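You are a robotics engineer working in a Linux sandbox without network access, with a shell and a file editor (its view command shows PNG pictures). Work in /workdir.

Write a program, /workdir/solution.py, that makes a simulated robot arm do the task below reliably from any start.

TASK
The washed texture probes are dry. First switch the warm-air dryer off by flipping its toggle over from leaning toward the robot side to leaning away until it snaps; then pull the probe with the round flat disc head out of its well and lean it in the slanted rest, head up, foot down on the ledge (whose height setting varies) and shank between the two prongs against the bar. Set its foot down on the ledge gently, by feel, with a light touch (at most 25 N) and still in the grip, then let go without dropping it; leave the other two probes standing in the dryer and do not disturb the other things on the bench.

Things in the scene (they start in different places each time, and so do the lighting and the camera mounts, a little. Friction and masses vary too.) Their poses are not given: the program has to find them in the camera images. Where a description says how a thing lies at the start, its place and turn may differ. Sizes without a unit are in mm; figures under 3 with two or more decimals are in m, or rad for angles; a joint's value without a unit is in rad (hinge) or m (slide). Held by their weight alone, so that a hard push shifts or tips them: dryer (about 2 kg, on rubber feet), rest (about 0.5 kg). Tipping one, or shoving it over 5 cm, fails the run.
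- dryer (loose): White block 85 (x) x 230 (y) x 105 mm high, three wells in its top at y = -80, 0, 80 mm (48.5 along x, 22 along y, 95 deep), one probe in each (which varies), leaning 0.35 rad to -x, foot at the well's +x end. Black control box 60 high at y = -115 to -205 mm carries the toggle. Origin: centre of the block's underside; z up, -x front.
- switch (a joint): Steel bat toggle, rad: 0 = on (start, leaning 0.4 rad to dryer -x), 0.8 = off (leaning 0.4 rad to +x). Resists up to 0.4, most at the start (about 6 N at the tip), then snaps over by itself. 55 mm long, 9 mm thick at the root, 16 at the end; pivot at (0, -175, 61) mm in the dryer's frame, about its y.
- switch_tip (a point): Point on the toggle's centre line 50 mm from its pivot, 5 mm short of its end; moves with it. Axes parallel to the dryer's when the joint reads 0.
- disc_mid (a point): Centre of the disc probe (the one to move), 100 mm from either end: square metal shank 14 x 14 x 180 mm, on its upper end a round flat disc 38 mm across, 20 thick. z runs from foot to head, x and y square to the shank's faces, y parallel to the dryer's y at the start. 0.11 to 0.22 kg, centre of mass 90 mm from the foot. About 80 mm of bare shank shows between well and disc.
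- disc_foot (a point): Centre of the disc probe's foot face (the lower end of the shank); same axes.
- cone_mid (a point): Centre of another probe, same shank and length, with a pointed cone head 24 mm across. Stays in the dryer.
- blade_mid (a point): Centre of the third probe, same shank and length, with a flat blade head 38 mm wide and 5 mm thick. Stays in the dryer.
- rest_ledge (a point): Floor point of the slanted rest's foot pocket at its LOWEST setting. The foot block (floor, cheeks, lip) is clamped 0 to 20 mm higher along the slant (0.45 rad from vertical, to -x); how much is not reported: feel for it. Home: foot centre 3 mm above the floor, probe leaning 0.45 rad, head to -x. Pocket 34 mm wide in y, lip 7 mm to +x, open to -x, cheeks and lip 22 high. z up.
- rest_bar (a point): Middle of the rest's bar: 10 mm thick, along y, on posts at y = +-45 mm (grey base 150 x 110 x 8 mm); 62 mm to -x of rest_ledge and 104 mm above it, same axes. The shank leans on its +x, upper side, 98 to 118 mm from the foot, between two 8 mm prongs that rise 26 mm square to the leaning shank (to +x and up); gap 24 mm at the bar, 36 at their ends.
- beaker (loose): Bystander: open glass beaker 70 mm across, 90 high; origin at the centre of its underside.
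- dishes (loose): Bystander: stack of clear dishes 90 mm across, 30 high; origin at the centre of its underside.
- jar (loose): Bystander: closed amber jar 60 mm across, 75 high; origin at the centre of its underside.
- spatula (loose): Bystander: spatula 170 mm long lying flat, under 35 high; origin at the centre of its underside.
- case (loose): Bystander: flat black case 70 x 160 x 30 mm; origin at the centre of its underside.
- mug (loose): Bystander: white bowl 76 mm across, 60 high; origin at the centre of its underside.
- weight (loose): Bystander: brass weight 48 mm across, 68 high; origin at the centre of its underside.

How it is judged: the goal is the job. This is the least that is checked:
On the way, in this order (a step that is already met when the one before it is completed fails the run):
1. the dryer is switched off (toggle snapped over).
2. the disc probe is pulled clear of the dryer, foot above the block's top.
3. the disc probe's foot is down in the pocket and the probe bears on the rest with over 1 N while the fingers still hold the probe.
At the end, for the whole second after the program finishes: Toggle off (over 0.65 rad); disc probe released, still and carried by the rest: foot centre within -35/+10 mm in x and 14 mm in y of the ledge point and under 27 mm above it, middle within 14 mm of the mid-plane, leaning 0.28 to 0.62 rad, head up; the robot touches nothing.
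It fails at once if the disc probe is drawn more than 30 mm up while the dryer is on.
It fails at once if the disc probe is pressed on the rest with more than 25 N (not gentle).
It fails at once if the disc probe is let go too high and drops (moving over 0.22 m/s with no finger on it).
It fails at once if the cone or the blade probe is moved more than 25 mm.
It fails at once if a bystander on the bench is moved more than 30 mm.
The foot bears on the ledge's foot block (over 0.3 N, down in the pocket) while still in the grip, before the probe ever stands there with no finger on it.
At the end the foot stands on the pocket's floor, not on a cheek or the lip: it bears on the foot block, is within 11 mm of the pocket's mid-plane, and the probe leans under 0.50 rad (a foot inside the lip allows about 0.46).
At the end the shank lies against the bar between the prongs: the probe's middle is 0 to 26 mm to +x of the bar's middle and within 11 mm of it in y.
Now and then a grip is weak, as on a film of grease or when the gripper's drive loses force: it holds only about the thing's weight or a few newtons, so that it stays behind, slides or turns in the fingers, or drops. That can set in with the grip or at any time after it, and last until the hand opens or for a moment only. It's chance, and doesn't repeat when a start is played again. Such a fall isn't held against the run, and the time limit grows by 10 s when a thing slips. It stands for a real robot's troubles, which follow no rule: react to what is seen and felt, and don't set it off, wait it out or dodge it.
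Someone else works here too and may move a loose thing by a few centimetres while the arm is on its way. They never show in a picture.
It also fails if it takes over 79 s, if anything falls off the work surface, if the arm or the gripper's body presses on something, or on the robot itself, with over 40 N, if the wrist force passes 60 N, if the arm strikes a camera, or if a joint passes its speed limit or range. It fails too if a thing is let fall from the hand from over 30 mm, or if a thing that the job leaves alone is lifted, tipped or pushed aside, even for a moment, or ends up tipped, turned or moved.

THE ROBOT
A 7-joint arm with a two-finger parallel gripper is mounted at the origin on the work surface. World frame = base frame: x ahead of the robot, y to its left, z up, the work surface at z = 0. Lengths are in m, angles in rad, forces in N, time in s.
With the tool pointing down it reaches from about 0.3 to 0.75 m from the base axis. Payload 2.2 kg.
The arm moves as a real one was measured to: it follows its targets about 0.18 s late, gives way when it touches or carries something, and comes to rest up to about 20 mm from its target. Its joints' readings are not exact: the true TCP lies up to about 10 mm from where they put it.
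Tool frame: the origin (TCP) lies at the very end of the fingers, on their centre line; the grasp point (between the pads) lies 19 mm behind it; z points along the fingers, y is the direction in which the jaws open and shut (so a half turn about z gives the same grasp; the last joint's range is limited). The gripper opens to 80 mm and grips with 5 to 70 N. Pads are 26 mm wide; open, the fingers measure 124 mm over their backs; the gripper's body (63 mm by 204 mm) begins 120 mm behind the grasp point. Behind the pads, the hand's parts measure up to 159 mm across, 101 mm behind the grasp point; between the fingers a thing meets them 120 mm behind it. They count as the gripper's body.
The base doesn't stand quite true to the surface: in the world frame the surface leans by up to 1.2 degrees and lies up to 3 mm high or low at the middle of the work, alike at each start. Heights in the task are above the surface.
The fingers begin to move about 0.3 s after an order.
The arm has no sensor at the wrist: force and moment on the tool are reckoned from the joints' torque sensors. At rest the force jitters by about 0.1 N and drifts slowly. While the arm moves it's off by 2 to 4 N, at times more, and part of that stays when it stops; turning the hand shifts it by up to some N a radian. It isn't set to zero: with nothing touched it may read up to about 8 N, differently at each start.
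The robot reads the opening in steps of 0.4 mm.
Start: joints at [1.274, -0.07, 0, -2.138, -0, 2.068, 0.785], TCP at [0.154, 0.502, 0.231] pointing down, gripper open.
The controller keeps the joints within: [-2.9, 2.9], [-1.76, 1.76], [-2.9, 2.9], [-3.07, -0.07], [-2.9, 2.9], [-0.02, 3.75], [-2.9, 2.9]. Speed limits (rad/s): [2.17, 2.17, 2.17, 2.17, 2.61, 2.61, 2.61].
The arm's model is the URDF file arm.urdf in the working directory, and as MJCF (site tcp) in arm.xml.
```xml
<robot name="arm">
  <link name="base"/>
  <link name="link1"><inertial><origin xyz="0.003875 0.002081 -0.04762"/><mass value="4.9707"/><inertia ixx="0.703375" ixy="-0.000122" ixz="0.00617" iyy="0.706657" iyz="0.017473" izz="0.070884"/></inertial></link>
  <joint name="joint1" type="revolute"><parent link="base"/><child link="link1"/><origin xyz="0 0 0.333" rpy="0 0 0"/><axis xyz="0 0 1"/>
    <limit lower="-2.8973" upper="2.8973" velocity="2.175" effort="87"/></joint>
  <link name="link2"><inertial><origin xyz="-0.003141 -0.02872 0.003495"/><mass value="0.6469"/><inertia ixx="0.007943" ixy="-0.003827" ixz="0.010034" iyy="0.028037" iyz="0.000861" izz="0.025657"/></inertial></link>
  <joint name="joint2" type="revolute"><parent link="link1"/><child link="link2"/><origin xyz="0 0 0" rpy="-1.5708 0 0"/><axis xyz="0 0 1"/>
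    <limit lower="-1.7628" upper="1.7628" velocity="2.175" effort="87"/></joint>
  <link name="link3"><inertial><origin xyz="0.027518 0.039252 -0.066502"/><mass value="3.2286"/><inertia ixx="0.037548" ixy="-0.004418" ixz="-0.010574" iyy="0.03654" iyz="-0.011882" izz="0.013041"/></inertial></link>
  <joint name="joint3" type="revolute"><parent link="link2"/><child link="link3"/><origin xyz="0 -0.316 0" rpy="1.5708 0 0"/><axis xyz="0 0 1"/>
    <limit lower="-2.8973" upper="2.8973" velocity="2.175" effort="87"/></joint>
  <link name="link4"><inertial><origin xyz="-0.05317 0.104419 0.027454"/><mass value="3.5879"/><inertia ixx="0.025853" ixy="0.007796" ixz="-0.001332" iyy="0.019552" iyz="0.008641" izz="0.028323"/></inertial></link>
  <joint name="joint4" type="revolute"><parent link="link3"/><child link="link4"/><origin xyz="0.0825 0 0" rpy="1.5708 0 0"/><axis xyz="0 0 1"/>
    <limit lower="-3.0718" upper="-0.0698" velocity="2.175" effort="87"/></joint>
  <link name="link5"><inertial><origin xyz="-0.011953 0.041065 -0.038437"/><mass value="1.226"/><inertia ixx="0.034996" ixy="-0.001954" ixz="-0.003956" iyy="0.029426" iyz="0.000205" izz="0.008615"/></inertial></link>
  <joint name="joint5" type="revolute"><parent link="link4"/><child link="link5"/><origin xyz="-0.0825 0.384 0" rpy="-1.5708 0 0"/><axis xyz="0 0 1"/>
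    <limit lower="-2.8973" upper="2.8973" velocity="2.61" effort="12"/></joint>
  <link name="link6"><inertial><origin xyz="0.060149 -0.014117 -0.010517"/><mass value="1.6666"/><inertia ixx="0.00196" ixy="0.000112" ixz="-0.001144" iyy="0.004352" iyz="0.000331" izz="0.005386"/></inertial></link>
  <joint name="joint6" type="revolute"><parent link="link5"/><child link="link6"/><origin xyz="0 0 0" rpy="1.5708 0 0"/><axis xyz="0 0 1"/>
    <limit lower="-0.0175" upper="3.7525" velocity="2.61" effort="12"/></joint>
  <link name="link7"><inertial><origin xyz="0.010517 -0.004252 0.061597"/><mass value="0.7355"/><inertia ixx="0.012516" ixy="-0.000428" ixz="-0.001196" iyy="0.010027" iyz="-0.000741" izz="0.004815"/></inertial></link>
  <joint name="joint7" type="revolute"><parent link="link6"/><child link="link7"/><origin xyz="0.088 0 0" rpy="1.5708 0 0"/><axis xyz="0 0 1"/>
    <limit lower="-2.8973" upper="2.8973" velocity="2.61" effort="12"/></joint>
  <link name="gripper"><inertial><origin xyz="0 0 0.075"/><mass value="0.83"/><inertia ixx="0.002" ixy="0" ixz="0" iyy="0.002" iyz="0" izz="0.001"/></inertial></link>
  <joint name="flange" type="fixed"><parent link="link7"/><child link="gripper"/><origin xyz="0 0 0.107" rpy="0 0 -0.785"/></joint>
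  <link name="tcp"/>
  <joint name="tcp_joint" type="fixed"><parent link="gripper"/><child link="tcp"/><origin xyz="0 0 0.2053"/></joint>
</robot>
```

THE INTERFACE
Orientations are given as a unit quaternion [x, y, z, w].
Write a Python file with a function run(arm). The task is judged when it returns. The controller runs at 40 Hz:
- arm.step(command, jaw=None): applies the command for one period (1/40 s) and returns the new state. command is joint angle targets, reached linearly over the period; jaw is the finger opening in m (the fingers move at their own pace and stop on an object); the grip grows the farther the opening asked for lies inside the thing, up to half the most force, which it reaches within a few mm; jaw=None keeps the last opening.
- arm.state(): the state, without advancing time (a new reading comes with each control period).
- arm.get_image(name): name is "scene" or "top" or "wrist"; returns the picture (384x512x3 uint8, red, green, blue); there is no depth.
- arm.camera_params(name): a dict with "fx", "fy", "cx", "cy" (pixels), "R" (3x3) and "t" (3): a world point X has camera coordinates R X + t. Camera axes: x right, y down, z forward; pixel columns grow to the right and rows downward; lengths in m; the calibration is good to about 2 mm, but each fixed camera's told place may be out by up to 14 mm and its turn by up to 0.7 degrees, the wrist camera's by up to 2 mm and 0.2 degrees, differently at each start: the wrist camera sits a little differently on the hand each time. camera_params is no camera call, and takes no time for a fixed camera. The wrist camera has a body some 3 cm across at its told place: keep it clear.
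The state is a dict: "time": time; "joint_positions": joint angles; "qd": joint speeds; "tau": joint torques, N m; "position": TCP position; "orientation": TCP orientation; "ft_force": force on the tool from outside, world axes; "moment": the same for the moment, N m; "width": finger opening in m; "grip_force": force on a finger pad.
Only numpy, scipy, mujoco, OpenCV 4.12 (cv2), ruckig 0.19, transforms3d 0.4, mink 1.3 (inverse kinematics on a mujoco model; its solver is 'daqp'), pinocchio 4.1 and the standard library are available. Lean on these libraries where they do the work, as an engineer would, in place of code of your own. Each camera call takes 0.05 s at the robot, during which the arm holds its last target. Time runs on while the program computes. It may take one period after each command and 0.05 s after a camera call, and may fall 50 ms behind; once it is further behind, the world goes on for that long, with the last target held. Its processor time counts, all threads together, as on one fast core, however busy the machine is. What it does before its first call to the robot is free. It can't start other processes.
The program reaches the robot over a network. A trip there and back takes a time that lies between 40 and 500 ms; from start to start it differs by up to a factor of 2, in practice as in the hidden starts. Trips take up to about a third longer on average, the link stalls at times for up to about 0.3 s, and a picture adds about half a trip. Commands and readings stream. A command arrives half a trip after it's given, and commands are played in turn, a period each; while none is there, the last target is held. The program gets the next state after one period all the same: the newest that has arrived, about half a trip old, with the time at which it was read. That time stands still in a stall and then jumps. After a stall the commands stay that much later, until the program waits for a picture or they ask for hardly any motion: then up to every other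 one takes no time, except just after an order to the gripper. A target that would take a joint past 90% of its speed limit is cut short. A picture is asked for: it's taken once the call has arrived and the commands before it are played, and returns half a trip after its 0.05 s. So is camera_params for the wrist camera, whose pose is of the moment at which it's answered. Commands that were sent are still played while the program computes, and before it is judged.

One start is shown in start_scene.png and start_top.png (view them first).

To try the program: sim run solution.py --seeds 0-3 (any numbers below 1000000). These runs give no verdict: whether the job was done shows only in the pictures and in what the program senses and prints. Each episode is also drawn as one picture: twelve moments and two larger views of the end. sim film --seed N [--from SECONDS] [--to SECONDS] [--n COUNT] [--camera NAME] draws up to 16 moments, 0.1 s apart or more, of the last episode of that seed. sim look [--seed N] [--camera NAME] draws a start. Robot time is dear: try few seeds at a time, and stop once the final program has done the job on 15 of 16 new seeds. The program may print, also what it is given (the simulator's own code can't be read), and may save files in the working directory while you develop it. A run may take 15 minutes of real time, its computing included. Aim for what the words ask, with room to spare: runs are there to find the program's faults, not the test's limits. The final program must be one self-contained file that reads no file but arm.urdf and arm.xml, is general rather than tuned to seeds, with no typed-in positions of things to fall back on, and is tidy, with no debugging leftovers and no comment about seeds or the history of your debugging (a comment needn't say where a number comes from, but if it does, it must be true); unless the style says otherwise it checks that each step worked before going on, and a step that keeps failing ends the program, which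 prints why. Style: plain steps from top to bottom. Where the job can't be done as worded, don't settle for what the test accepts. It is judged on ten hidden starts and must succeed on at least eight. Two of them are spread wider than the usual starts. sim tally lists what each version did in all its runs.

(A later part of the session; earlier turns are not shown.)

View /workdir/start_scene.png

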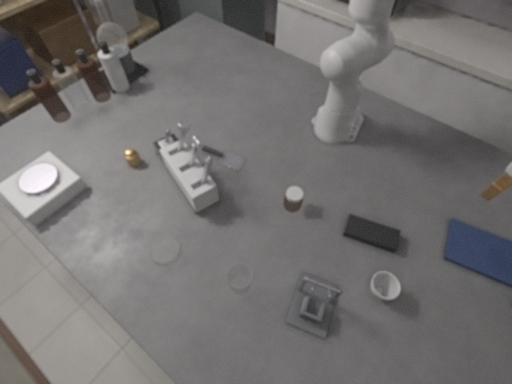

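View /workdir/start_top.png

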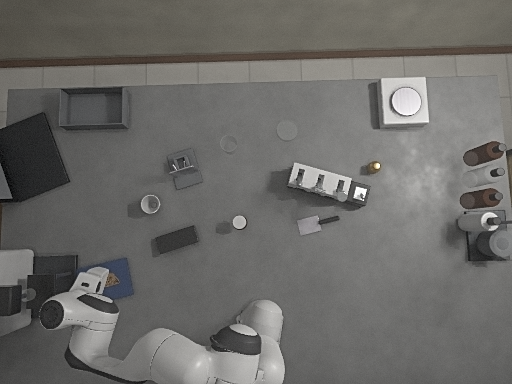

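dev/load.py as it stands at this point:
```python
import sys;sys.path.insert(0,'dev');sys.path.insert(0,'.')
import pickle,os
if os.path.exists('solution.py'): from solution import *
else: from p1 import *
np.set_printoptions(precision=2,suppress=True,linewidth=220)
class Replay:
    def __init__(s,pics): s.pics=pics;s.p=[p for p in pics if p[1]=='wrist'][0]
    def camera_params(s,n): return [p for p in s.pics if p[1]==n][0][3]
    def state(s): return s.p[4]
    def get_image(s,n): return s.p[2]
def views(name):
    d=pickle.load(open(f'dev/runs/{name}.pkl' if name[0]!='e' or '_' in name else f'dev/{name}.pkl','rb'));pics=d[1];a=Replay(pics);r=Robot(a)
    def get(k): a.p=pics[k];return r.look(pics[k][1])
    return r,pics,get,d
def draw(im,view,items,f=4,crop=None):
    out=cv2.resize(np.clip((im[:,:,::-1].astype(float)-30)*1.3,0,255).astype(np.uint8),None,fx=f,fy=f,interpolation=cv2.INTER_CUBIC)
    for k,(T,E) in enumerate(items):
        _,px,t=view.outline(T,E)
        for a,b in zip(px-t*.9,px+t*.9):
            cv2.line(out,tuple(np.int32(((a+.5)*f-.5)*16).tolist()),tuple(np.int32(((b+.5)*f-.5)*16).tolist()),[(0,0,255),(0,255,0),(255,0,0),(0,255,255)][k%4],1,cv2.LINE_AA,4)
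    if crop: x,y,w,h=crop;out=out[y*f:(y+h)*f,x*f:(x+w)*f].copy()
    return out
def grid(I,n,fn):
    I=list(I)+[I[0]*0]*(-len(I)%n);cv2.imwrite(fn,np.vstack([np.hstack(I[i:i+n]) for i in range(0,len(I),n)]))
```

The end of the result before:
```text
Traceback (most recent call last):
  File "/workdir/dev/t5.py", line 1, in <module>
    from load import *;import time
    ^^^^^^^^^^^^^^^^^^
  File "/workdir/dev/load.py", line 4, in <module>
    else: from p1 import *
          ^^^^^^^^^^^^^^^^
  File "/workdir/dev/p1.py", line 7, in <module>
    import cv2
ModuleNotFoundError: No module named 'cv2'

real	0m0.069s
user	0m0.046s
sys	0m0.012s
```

```bash
cd /workdir; time python3 dev/t5.py
```

```text
full wrong 0 true min/mean 0.15964829983881923 0.2957340175167128 false max 0.24745720171954433 ratios [1.04 1.2  1.22 1.26 1.27]
nop wrong 0 true min/mean 0.5094189689425879 0.59157612707146 false max 0.4331013347933155 ratios [1.33 1.39 1.42 1.42 1.43]
old wrong 0 true min/mean 0.5243960673325144 0.5967366797778989 false max 0.4371413806722742 ratios [1.29 1.3  1.39 1.39 1.41]
c wrong 0 true min/mean 0.5233301282334039 0.6411239361609807 false max 0.3713426991075608 ratios [1.46 1.59 1.6  1.66 1.8 ]
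d wrong 0 true min/mean 0.38111411053837874 0.5299544455692438 false max 0.24724302510835577 ratios [2.1  2.15 2.21 2.29 2.5 ]

real	1m51.247s
user	1m49.896s
sys	0m1.443s
```

```bash
cd /workdir; cat > dev/t6.py <<'EOF'
from load import *;import time
rng=np.random.default_rng(0)
def seat(w): return at(17.7,w,12.4,pitch=-.356)@at(z=190)
TR={'e1':(529,169.2,-.083),'b_3':(479.1,387.2,-.1),'b_4':(545.9,294,.32),'b_5':(482.3,306.1,.23),'a_2':(561,253,.1)}
TD={'e1':(657.6,-214.4,-.75,0),'a_2':(612.5,-164,-.54,0),'b_3':(452.9,-221.5,-.02,80),'b_4':(700,-16,-.21,-80),'b_5':(624.8,-37.4,-.14,0)}
held0=inv(at(pitch=.3,roll=np.pi)@at(z=22))
for n in TR:
    r,pics,get,d=views(n);print(n)
    for k,p in enumerate(pics):
        if p[1]!='wrist' or p[0]=='start':continue
        v=get(k);R=at(*TR[n][:2],yaw=TR[n][2]);D=at(*TD[n][:2],yaw=TD[n][2])
        if norm(offset(R,r.tcp)[:2])<140:
            if .03<p[4]['width']<.038:
                H=r.tcp@(held0 if n!='a_2' else at(-1,0,-26,roll=np.pi));v.hide(box(H,(-8,8),(-9,9),(-192,0)));v.hide(box(H,(-20,20),(-21,21),(-10,10)))
            out=[]
            for j in range(3):
                G=R@at(*rng.uniform(-40,40,2),yaw=rng.uniform(-.1,.1));t=time.process_time()
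                S=search(v,REST,offset(at(),G)[:2],(60,60),2,yaw_of(G)+np.arange(-.2,.21,.04))[0]
                T,q=best_fit(v,[G,S,S@at(5),S@at(-5)],REST,[5,5,1.5,.003,.003,.03]);out.append((offset(R,S)[:2],offset(R,T),round(yaw_of(inv(R)@T),3),round(q,2)))
            print(' R',k,*[x for o in out for x in o],round(time.process_time()-t,2))
        elif norm(offset(D,r.tcp)[:2])<220:
            T,q=best_fit(v,[D],DRYER,[5,5,2,.003,.003,.03])
            disc=[best_fit(v,[T@seat(w)@at(y=y) for y in (-4,0,4)],DISC,[1.5,2,1,0,0,0])[1] for w in WELLS]
            tog=[best_fit(v,[T@at(0,-175,61,pitch=a)@at(z=47,pitch=-a)],TOGGLE_END,[1,1,0,0,0,0])[1] for a in(-.4,.4)]
            print(' D',k,offset(D,T),round(q,2),'disc',np.array(disc),TD[n][3],'toggle',np.array(tog),offset(D,r.tcp).round())
EOF
python3 dev/t6.py
```

```text
e1
 R 3 [-0.5  -1.31] [-1.44 -0.54  0.65] -0.004 0.44 [-0.48  0.14] [-1.5  -0.53  0.6 ] -0.003 0.44 [-1.94 -0.57] [-1.47 -0.6   0.64] -0.002 0.44 0.1
 R 4 [-9.05 -2.46] [-1.9  -0.75 -0.46] 0.005 0.28 [-10.6   -0.44] [-1.86 -0.64 -0.4 ] 0.003 0.28 [-9.34 -1.67] [-1.84 -0.69 -0.46] 0.003 0.28 0.08
 R 6 [ 3.58 -0.54] [-1.66 -0.65  0.77] 0.002 0.52 [-0.66 -1.97] [-1.67 -0.72  0.78] 0.004 0.52 [ 4.58 -1.66] [-1.66 -0.73  0.77] 0.004 0.52 0.12
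 D 7 [-1.69 -0.33  0.91] 0.86 disc [0.07 0.81 0.26] 0 toggle [0.52 0.37] [-69. -33. 295.]
 D 10 [-2.07 -0.27  0.74] 0.73 disc [0.21 0.72 0.14] 0 toggle [0.51 0.09] [-80.  16. 251.]
 D 11 [-1.86 -0.1   1.53] 0.87 disc [0.03 0.82 0.2 ] 0 toggle [0.53 0.21] [ -48. -157.  258.]
 D 12 [-1.7  -0.2   1.17] 0.87 disc [0.02 0.31 0.  ] 0 toggle [0.57 0.18] [ -56. -162.  152.]
b_3
 R 1 [-0.34  0.9 ] [0.11 0.66 0.59] -0.002 0.52 [ 0.15 -0.33] [0.11 0.6  0.57] 0.0 0.52 [-0.19  0.23] [0.06 0.61 0.52] 0.0 0.52 0.11
 R 2 [-0.13  1.11] [-6.75  0.42 -0.18] 0.004 0.37 [-0.83  0.75] [-6.88  0.69 -0.21] -0.003 0.37 [-1.81  0.16] [-6.79  0.41 -0.23] 0.004 0.37 0.11
 D 3 [-0.32  0.89  0.57] 0.78 disc [0.28 0.23 0.53] 80 toggle [0.49 0.35] [-103.  -19.  272.]
 D 4 [-0.41  0.34  1.81] 0.79 disc [0.09 0.03 0.  ] 80 toggle [0.36 0.13] [ -51. -180.  141.]
 D 5 [-0.1   0.39  1.66] 0.77 disc [0.05 0.   0.  ] 80 toggle [0.4  0.14] [ -48. -171.   84.]
 D 6 [-0.33  0.3   1.75] 0.79 disc [0.08 0.03 0.  ] 80 toggle [0.14 0.49] [ -51. -178.  138.]
 D 7 [-0.23  0.27  0.68] 0.8 disc [0.13 0.09 0.71] 80 toggle [0.19 0.41] [-55.  83. 239.]
 D 8 [-0.16  0.35  0.92] 0.81 disc [0.15 0.11 0.71] 80 toggle [0.18 0.42] [-51.  80. 245.]
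 D 9 [0.12 0.52 1.4 ] 0.8 disc [0.08 0.03 0.74] 80 toggle [0. 0.] [-47.  78. 171.]
 D 10 [0.14 0.39 1.31] 0.8 disc [0.06 0.06 0.69] 80 toggle [0. 0.] [-46.  78. 171.]
 D 11 [-0.31  0.59  0.75] 0.82 disc [0.19 0.22 0.18] 80 toggle [0.12 0.44] [-78.  86. 381.]
 R 12 [-1.22  1.05] [-0.64  0.59 -0.08] 0.005 0.46 [-0.63  1.75] [-0.55  0.81 -0.07] -0.002 0.46 [-1.94  1.87] [-0.52  0.77 -0.04] -0.0 0.46 0.1
 R 13 [0.01 1.48] [-0.04  0.67  0.12] 0.003 0.54 [-0.58  0.14] [-0.08  0.6   0.06] 0.004 0.54 [-0.08  0.76] [-0.06  0.59  0.11] 0.005 0.54 0.11
 R 14 [-1.34  1.21] [0.05 0.8  0.16] 0.001 0.48 [-0.35 -0.44] [0.05 0.75 0.11] 0.003 0.48 [-0.31 -0.61] [-0.11  0.75  0.02] 0.002 0.47 0.11
 R 15 [0.81 0.75] [0.4  0.59 0.49] 0.003 0.46 [-1.    0.07] [0.32 0.59 0.51] 0.003 0.46 [-0.5  -0.82] [0.35 0.63 0.51] 0.003 0.46 0.11
 R 16 [-0.01  0.35] [-0.09  0.59  0.04] 0.002 0.49 [0.94 1.45] [-0.01  0.57  0.07] 0.002 0.49 [-0.67 -0.17] [-0.04  0.55 -0.01] 0.003 0.5 0.11
 R 17 [-0.22 -0.19] [-0.17  0.67  0.18] 0.001 0.43 [-1.14 -0.72] [-0.2   0.7   0.19] 0.0 0.43 [-0.23  0.41] [-0.12  0.7   0.13] 0.0 0.43 0.11
 R 18 [-0.48 -0.22] [-0.26  0.71  0.29] -0.0 0.4 [-0.71  1.24] [-0.32  0.79  0.3 ] -0.002 0.4 [-1.46  0.99] [-0.3   0.78  0.29] -0.002 0.4 0.11
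 R 19 [-0.73  0.06] [0.39 0.74 0.07] 0.004 0.32 [0.09 1.23] [0.4  0.85 0.1 ] -0.0 0.31 [0.54 1.01] [0.38 0.81 0.06] 0.002 0.32 0.11
 R 20 [ 0.52 -3.33] [ 0.43 -1.53  0.29] -0.004 0.4 [-0.71 -2.39] [ 0.46 -1.5   0.36] -0.006 0.4 [-0.8  -1.78] [ 0.37 -1.49  0.24] -0.005 0.4 0.1
b_4
 R 1 [6.98 0.8 ] [-0.16  0.17 -0.18] 0.002 0.35 [ 5.85 -0.66] [-0.1   0.11 -0.19] 0.005 0.35 [6.44 0.38] [-0.16  0.17 -0.19] 0.002 0.35 0.08
 R 2 [8.25 1.44] [ 6.44  0.38 -0.7 ] -0.001 0.29 [ 8.25 -1.01] [ 6.35  0.2  -0.71] 0.004 0.29 [8.83 0.04] [ 6.32  0.09 -0.66] 0.005 0.28 0.08
 D 3 [ 0.51  0.33 -1.15] 0.73 disc [0.73 0.27 0.13] -80 toggle [0.52 0.39] [-125.  -13.  262.]
 D 4 [-0.09  0.2  -1.14] 0.77 disc [0.44 0.21 0.  ] -80 toggle [0.52 0.23] [ -45. -178.  140.]
 D 5 [-0.17  0.22 -0.84] 0.75 disc [0.32 0.   0.  ] -80 toggle [0.48 0.07] [ -46. -172.   81.]
 D 6 [-0.2   0.19 -1.08] 0.76 disc [0.49 0.14 0.  ] -80 toggle [0.06 0.59] [ -50. -178.  135.]
 D 7 [ 0.03  0.02 -1.16] 0.85 disc [0.81 0.17 0.05] -80 toggle [0.13 0.36] [-54. -76. 238.]
 D 8 [-0.01  0.04 -1.04] 0.84 disc [0.82 0.18 0.16] -80 toggle [0.19 0.37] [-50. -81. 243.]
 D 9 [-0.01  0.22 -1.22] 0.82 disc [0.67 0.23 0.17] -80 toggle [0.03 0.38] [-46. -83. 167.]
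 D 10 [ 0.1   0.16 -1.14] 0.83 disc [0.57 0.21 0.19] -80 toggle [0.04 0.37] [-46. -83. 167.]
 D 11 [-0.09  0.1  -0.52] 0.86 disc [0.18 0.38 0.08] -80 toggle [0.31 0.36] [-80. -76. 376.]
 R 12 [0.8  0.56] [ 0.27 -0.04 -0.71] 0.001 0.36 [ 6.83 -0.48] [ 0.39 -0.01 -0.66] 0.002 0.37 [ 1.89 -1.24] [ 0.18 -0.17 -0.63] 0.009 0.36 0.12
 R 13 [ 0.8  -1.67] [-0.29 -0.29 -0.86] 0.003 0.36 [ 2.57 -2.08] [-0.18 -0.21 -0.83] 0.003 0.36 [5.85 0.02] [-0.19 -0.13 -0.83] -0.002 0.36 0.12
 R 14 [ 7.4  -0.45] [-0.04 -0.08  0.01] 0.002 0.34 [ 5.55 -0.04] [-0.04 -0.05 -0.01] -0.0 0.33 [7.1  0.18] [-0.08 -0.05 -0.02] 0.002 0.34 0.11
 R 15 [-0.27 -1.51] [ 0.01 -0.07  0.1 ] 0.004 0.38 [ 2.63 -1.62] [ 0.08 -0.11  0.17] 0.005 0.38 [ 6.38 -0.15] [ 0.13 -0.08  0.04] 0.003 0.38 0.1
 R 16 [ 6.05 -0.03] [-0.19 -0.12 -0.02] 0.004 0.38 [ 5.42 -1.19] [-0.24 -0.09  0.07] 0.003 0.38 [ 5.62 -1.31] [-0.28 -0.11  0.02] 0.003 0.38 0.08
 R 17 [ 1.17 -1.71] [ 0.04 -0.16 -0.33] 0.007 0.42 [-0.08 -0.63] [-0.12 -0.09 -0.39] 0.004 0.41 [ 1.22 -2.18] [-0.03 -0.14 -0.31] 0.006 0.41 0.09
 R 18 [ 6.02 -1.09] [-0.07 -0.35 -0.37] 0.004 0.34 [6.65 1.21] [ 0.02 -0.27 -0.5 ] 0.001 0.34 [ 7.5  -0.67] [ 0.08 -0.26 -0.56] 0.002 0.34 0.08
 R 19 [3.73 0.06] [ 0.19 -0.17 -0.66] 0.005 0.33 [ 0.09 -0.69] [ 0.19 -0.11 -0.64] 0.003 0.33 [-0.33  0.51] [ 0.24 -0.08 -0.58] 0.001 0.33 0.12
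 R 20 [ 5.21 -0.36] [ 5.15 -0.12  0.1 ] -0.001 0.25 [6.15 0.31] [ 5.15 -0.13  0.06] 0.0 0.25 [6.93 0.48] [ 5.23 -0.09  0.12] -0.001 0.25 0.1
 R 21 [-0.03 -0.93] [ 0.41 -0.01 -1.58] -0.015 0.42 [ 1.23 -1.93] [ 0.21 -0.06 -1.6 ] -0.011 0.42 [ 0.63 -0.66] [ 0.24  0.07 -1.7 ] -0.015 0.42 0.09
b_5
 R 1 [-0.97  0.95] [-0.25 -0.41 -0.28] -0.0 0.53 [-0.08 -1.26] [-0.34 -0.43 -0.34] 0.001 0.53 [-1.05  0.54] [-0.28 -0.39 -0.27] -0.001 0.53 0.07
 R 2 [-1.13  0.35] [-0.47  0.06 -0.2 ] -0.004 0.4 [-1.64 -0.59] [-0.55 -0.03 -0.13] -0.002 0.41 [-1.95 -0.67] [-0.55 -0.05 -0.1 ] -0.001 0.4 0.07
 D 3 [-0.66 -0.16  0.21] 0.79 disc [0.33 0.53 0.13] 0 toggle [0.39 0.39] [-117.  -10.  264.]
 D 4 [-0.2  -0.12 -0.59] 0.81 disc [0.04 0.58 0.  ] 0 toggle [0.45 0.17] [ -45. -178.  142.]
 D 5 [-0.05  0.04 -0.5 ] 0.81 disc [0.05 0.   0.  ] 0 toggle [0.44 0.15] [ -46. -172.   82.]
 D 6 [-0.14 -0.12 -0.41] 0.81 disc [0.01 0.4  0.  ] 0 toggle [0.19 0.5 ] [ -50. -178.  135.]
 D 7 [-0.32 -0.24  0.04] 0.83 disc [0.04 0.38 0.29] 0 toggle [0.11 0.42] [-55.   3. 238.]
 D 8 [-0.27 -0.17  0.04] 0.83 disc [0.07 0.44 0.28] 0 toggle [0.16 0.53] [-50.  -1. 245.]
 D 9 [-0.15 -0.19  0.16] 0.84 disc [0.03 0.52 0.3 ] 0 toggle [0.04 0.38] [-46.  -3. 170.]
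 D 10 [-0.18 -0.13  0.17] 0.83 disc [0.05 0.41 0.29] 0 toggle [0.07 0.36] [-46.  -3. 170.]
 D 11 [-0.45 -0.22  0.11] 0.85 disc [0.16 0.18 0.31] 0 toggle [0.26 0.59] [-79.   4. 381.]
 R 12 [-0.88 -0.91] [-0.37 -0.66 -0.22] 0.004 0.44 [-0.89  0.2 ] [-0.43 -0.69 -0.17] 0.005 0.44 [-0.94  0.55] [-0.45 -0.6  -0.23] 0.001 0.44 0.09
 R 13 [-1.25  0.15] [-0.29 -0.62 -0.25] 0.001 0.52 [-1.4  -0.64] [-0.37 -0.69 -0.29] 0.003 0.52 [-0.54 -0.2 ] [-0.29 -0.7  -0.22] 0.004 0.52 0.1
 R 14 [-1.38  0.18] [-0.1  -0.51 -0.16] 0.005 0.53 [-0.27 -1.24] [-0.07 -0.52 -0.13] 0.004 0.53 [-0.22 -1.64] [-0.13 -0.54 -0.1 ] 0.004 0.53 0.11
 R 15 [-1.36 -0.78] [-0.07 -0.4   0.21] 0.001 0.53 [-1.37  0.  ] [-0.11 -0.35  0.19] -0.0 0.53 [-0.61 -0.24] [-0.11 -0.39  0.15] 0.001 0.53 0.11
 R 16 [-1.14 -0.09] [-0.06 -0.41 -0.1 ] 0.004 0.56 [-0.66  0.53] [ 0.01 -0.35  0.  ] 0.002 0.56 [-1.63 -0.31] [-0.06 -0.39 -0.06] 0.003 0.56 0.11
 R 17 [-1.47  0.6 ] [-0.23 -0.28  0.15] -0.002 0.5 [-0.66 -0.13] [-0.21 -0.29  0.12] -0.002 0.5 [-0.94 -0.57] [-0.21 -0.33  0.18] -0.002 0.5 0.08
 R 18 [1.   0.78] [ 0.05 -0.07 -0.47] -0.002 0.42 [ 0.27 -0.42] [ 0.06 -0.19 -0.52] 0.001 0.42 [-1.18  0.15] [ 0.07 -0.1  -0.46] -0.002 0.42 0.1
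 R 19 [-0.93  1.06] [-0.48 -0.1  -0.6 ] -0.002 0.42 [-0.56  0.78] [-0.46 -0.05 -0.59] -0.004 0.42 [-0.29  0.87] [-0.44 -0.11 -0.62] -0.002 0.42 0.1
 R 20 [0.45 0.08] [ 0.   -0.88 -0.47] 0.005 0.42 [0.23 0.46] [-0.   -0.87 -0.52] 0.005 0.42 [0.2  0.64] [ 0.06 -0.87 -0.45] 0.005 0.42 0.12
a_2
 D 1 [-0.75  0.53  0.21] 0.77 disc [0.05 0.41 0.15] 0 toggle [0.5  0.18] [-78.  -2. 275.]
 D 2 [-0.13  0.5  -0.09] 0.81 disc [0.14 0.4  0.  ] 0 toggle [0.42 0.2 ] [ -45. -179.  134.]
 D 3 [0.1  0.12 0.71] 0.81 disc [0.1 0.  0. ] 0 toggle [0.45 0.27] [ -50. -171.   79.]
 D 4 [-0.17  0.56 -0.22] 0.8 disc [0.14 0.68 0.  ] 0 toggle [0.03 0.48] [ -47. -179.  147.]
 D 5 [-0.56  0.7   0.52] 0.76 disc [0.12 0.54 0.13] 0 toggle [0.2  0.44] [-72.   6. 237.]
 D 6 [-0.1   0.53 -0.5 ] 0.78 disc [0.19 0.55 0.18] 0 toggle [0.12 0.47] [-53.  -4. 224.]
 D 7 [-0.39  0.45 -0.65] 0.77 disc [0.13 0.55 0.15] 0 toggle [0.18 0.47] [-62.   3. 226.]
 D 8 [-0.23  0.49 -0.3 ] 0.8 disc [0.31 0.58 0.16] 0 toggle [0.24 0.37] [-37.   0. 167.]
 D 9 [-0.31  0.47 -0.19] 0.8 disc [0.32 0.48 0.15] 0 toggle [0.25 0.4 ] [-37.   0. 167.]
 D 10 [-1.15  0.35  0.35] 0.77 disc [0.12 0.07 0.17] 0 toggle [0.2  0.75] [-84.   3. 282.]
 D 11 [-0.47  0.29 -0.12] 0.84 disc [0.48 0.2  0.34] 0 toggle [0.16 0.82] [-127.    5.  390.]
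 R 12 [10.29 -5.65] [ 3.2  -6.78 -0.04] 0.001 0.24 [10.  -6.2] [ 3.21 -6.75 -0.07] -0.003 0.24 [10.  -5.4] [ 3.42 -5.79 -0.1 ] -0.016 0.22 0.1
 R 13 [ 3.6  -5.03] [ 3.08 -6.7   0.36] 0.003 0.42 [ 3.51 -5.97] [ 3.1  -6.97  0.33] 0.009 0.42 [ 3.06 -6.02] [ 3.07 -6.82  0.38] 0.007 0.42 0.11
 R 14 [ 2.8  -7.94] [ 2.76 -7.58  0.17] 0.003 0.39 [ 3.96 -6.25] [ 2.79 -7.24  0.09] -0.005 0.4 [ 4.63 -5.89] [ 2.85 -7.41  0.09] -0.001 0.4 0.1
 R 15 [ 4.25 -7.12] [ 3.19 -7.55  0.38] 0.003 0.39 [ 3.39 -6.33] [ 3.17 -7.48  0.42] 0.0 0.39 [  7.4  -14.76] [  0.84 -15.25   0.07] 0.131 0.31 0.11
 R 16 [ 2.63 -5.24] [ 2.75 -7.02  0.53] -0.002 0.37 [ 4.05 -6.77] [ 2.85 -7.15  0.54] 0.0 0.37 [ 2.75 -5.71] [ 2.72 -7.    0.59] -0.004 0.37 0.1
 R 17 [ 3.58 -6.06] [ 3.08 -7.2   0.41] 0.001 0.39 [ 3.57 -5.4 ] [ 3.11 -7.08  0.32] -0.003 0.39 [ 2.88 -5.86] [ 3.04 -7.11  0.38] -0.002 0.39 0.1
 R 18 [ 4.1  -6.92] [ 3.29 -7.15  0.19] 0.004 0.35 [10.23 -5.85] [ 3.35 -7.12  0.18] 0.005 0.35 [ 3.57 -7.4 ] [ 3.24 -7.3   0.28] 0.008 0.36 0.12
 R 19 [  1.95 -11.17] [  2.47 -11.02   0.16] 0.019 0.23 [ -2.88 -10.3 ] [-13.68 -10.38  -0.05] 0.003 0.27 [ -3.35 -10.36] [-13.71 -10.26  -0.04] 0.001 0.28 0.08
 R 20 [-14.27 -11.44] [-15.45 -11.3    0.08] 0.009 0.26 [-13.62  -8.42] [-15.32 -10.33  -0.05] -0.008 0.26 [-13.54  -8.71] [-15.39 -10.39  -0.07] -0.007 0.26 0.11
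 R 21 [-15.28  -9.83] [-15.33 -10.22   0.07] -0.009 0.26 [-15.1   -8.97] [-15.03 -10.22  -0.08] -0.009 0.26 [-14.65 -10.13] [-15.63 -10.1    0.17] -0.011 0.26 0.11
 R 22 [-16.05 -10.94] [-16.11 -11.33   0.05] 0.007 0.38 [-15.51 -10.4 ] [-16.15 -11.33   0.02] 0.006 0.38 [-16.47 -10.26] [-16.05 -11.24   0.12] 0.004 0.38 0.11
 R 23 [-16.33 -10.07] [-16.06 -11.1    0.11] 0.003 0.34 [-17.31 -11.12] [-16.02 -11.08   0.1 ] 0.002 0.33 [-16.3  -11.04] [-16.03 -11.06   0.1 ] 0.002 0.34 0.11
 R 24 [-15.42 -13.4 ] [-15.83 -12.75   0.09] 0.007 0.39 [-15.83 -15.09] [-15.75 -12.84   0.18] 0.007 0.39 [-15.46 -13.96] [-15.74 -12.82   0.14] 0.008 0.38 0.12
```

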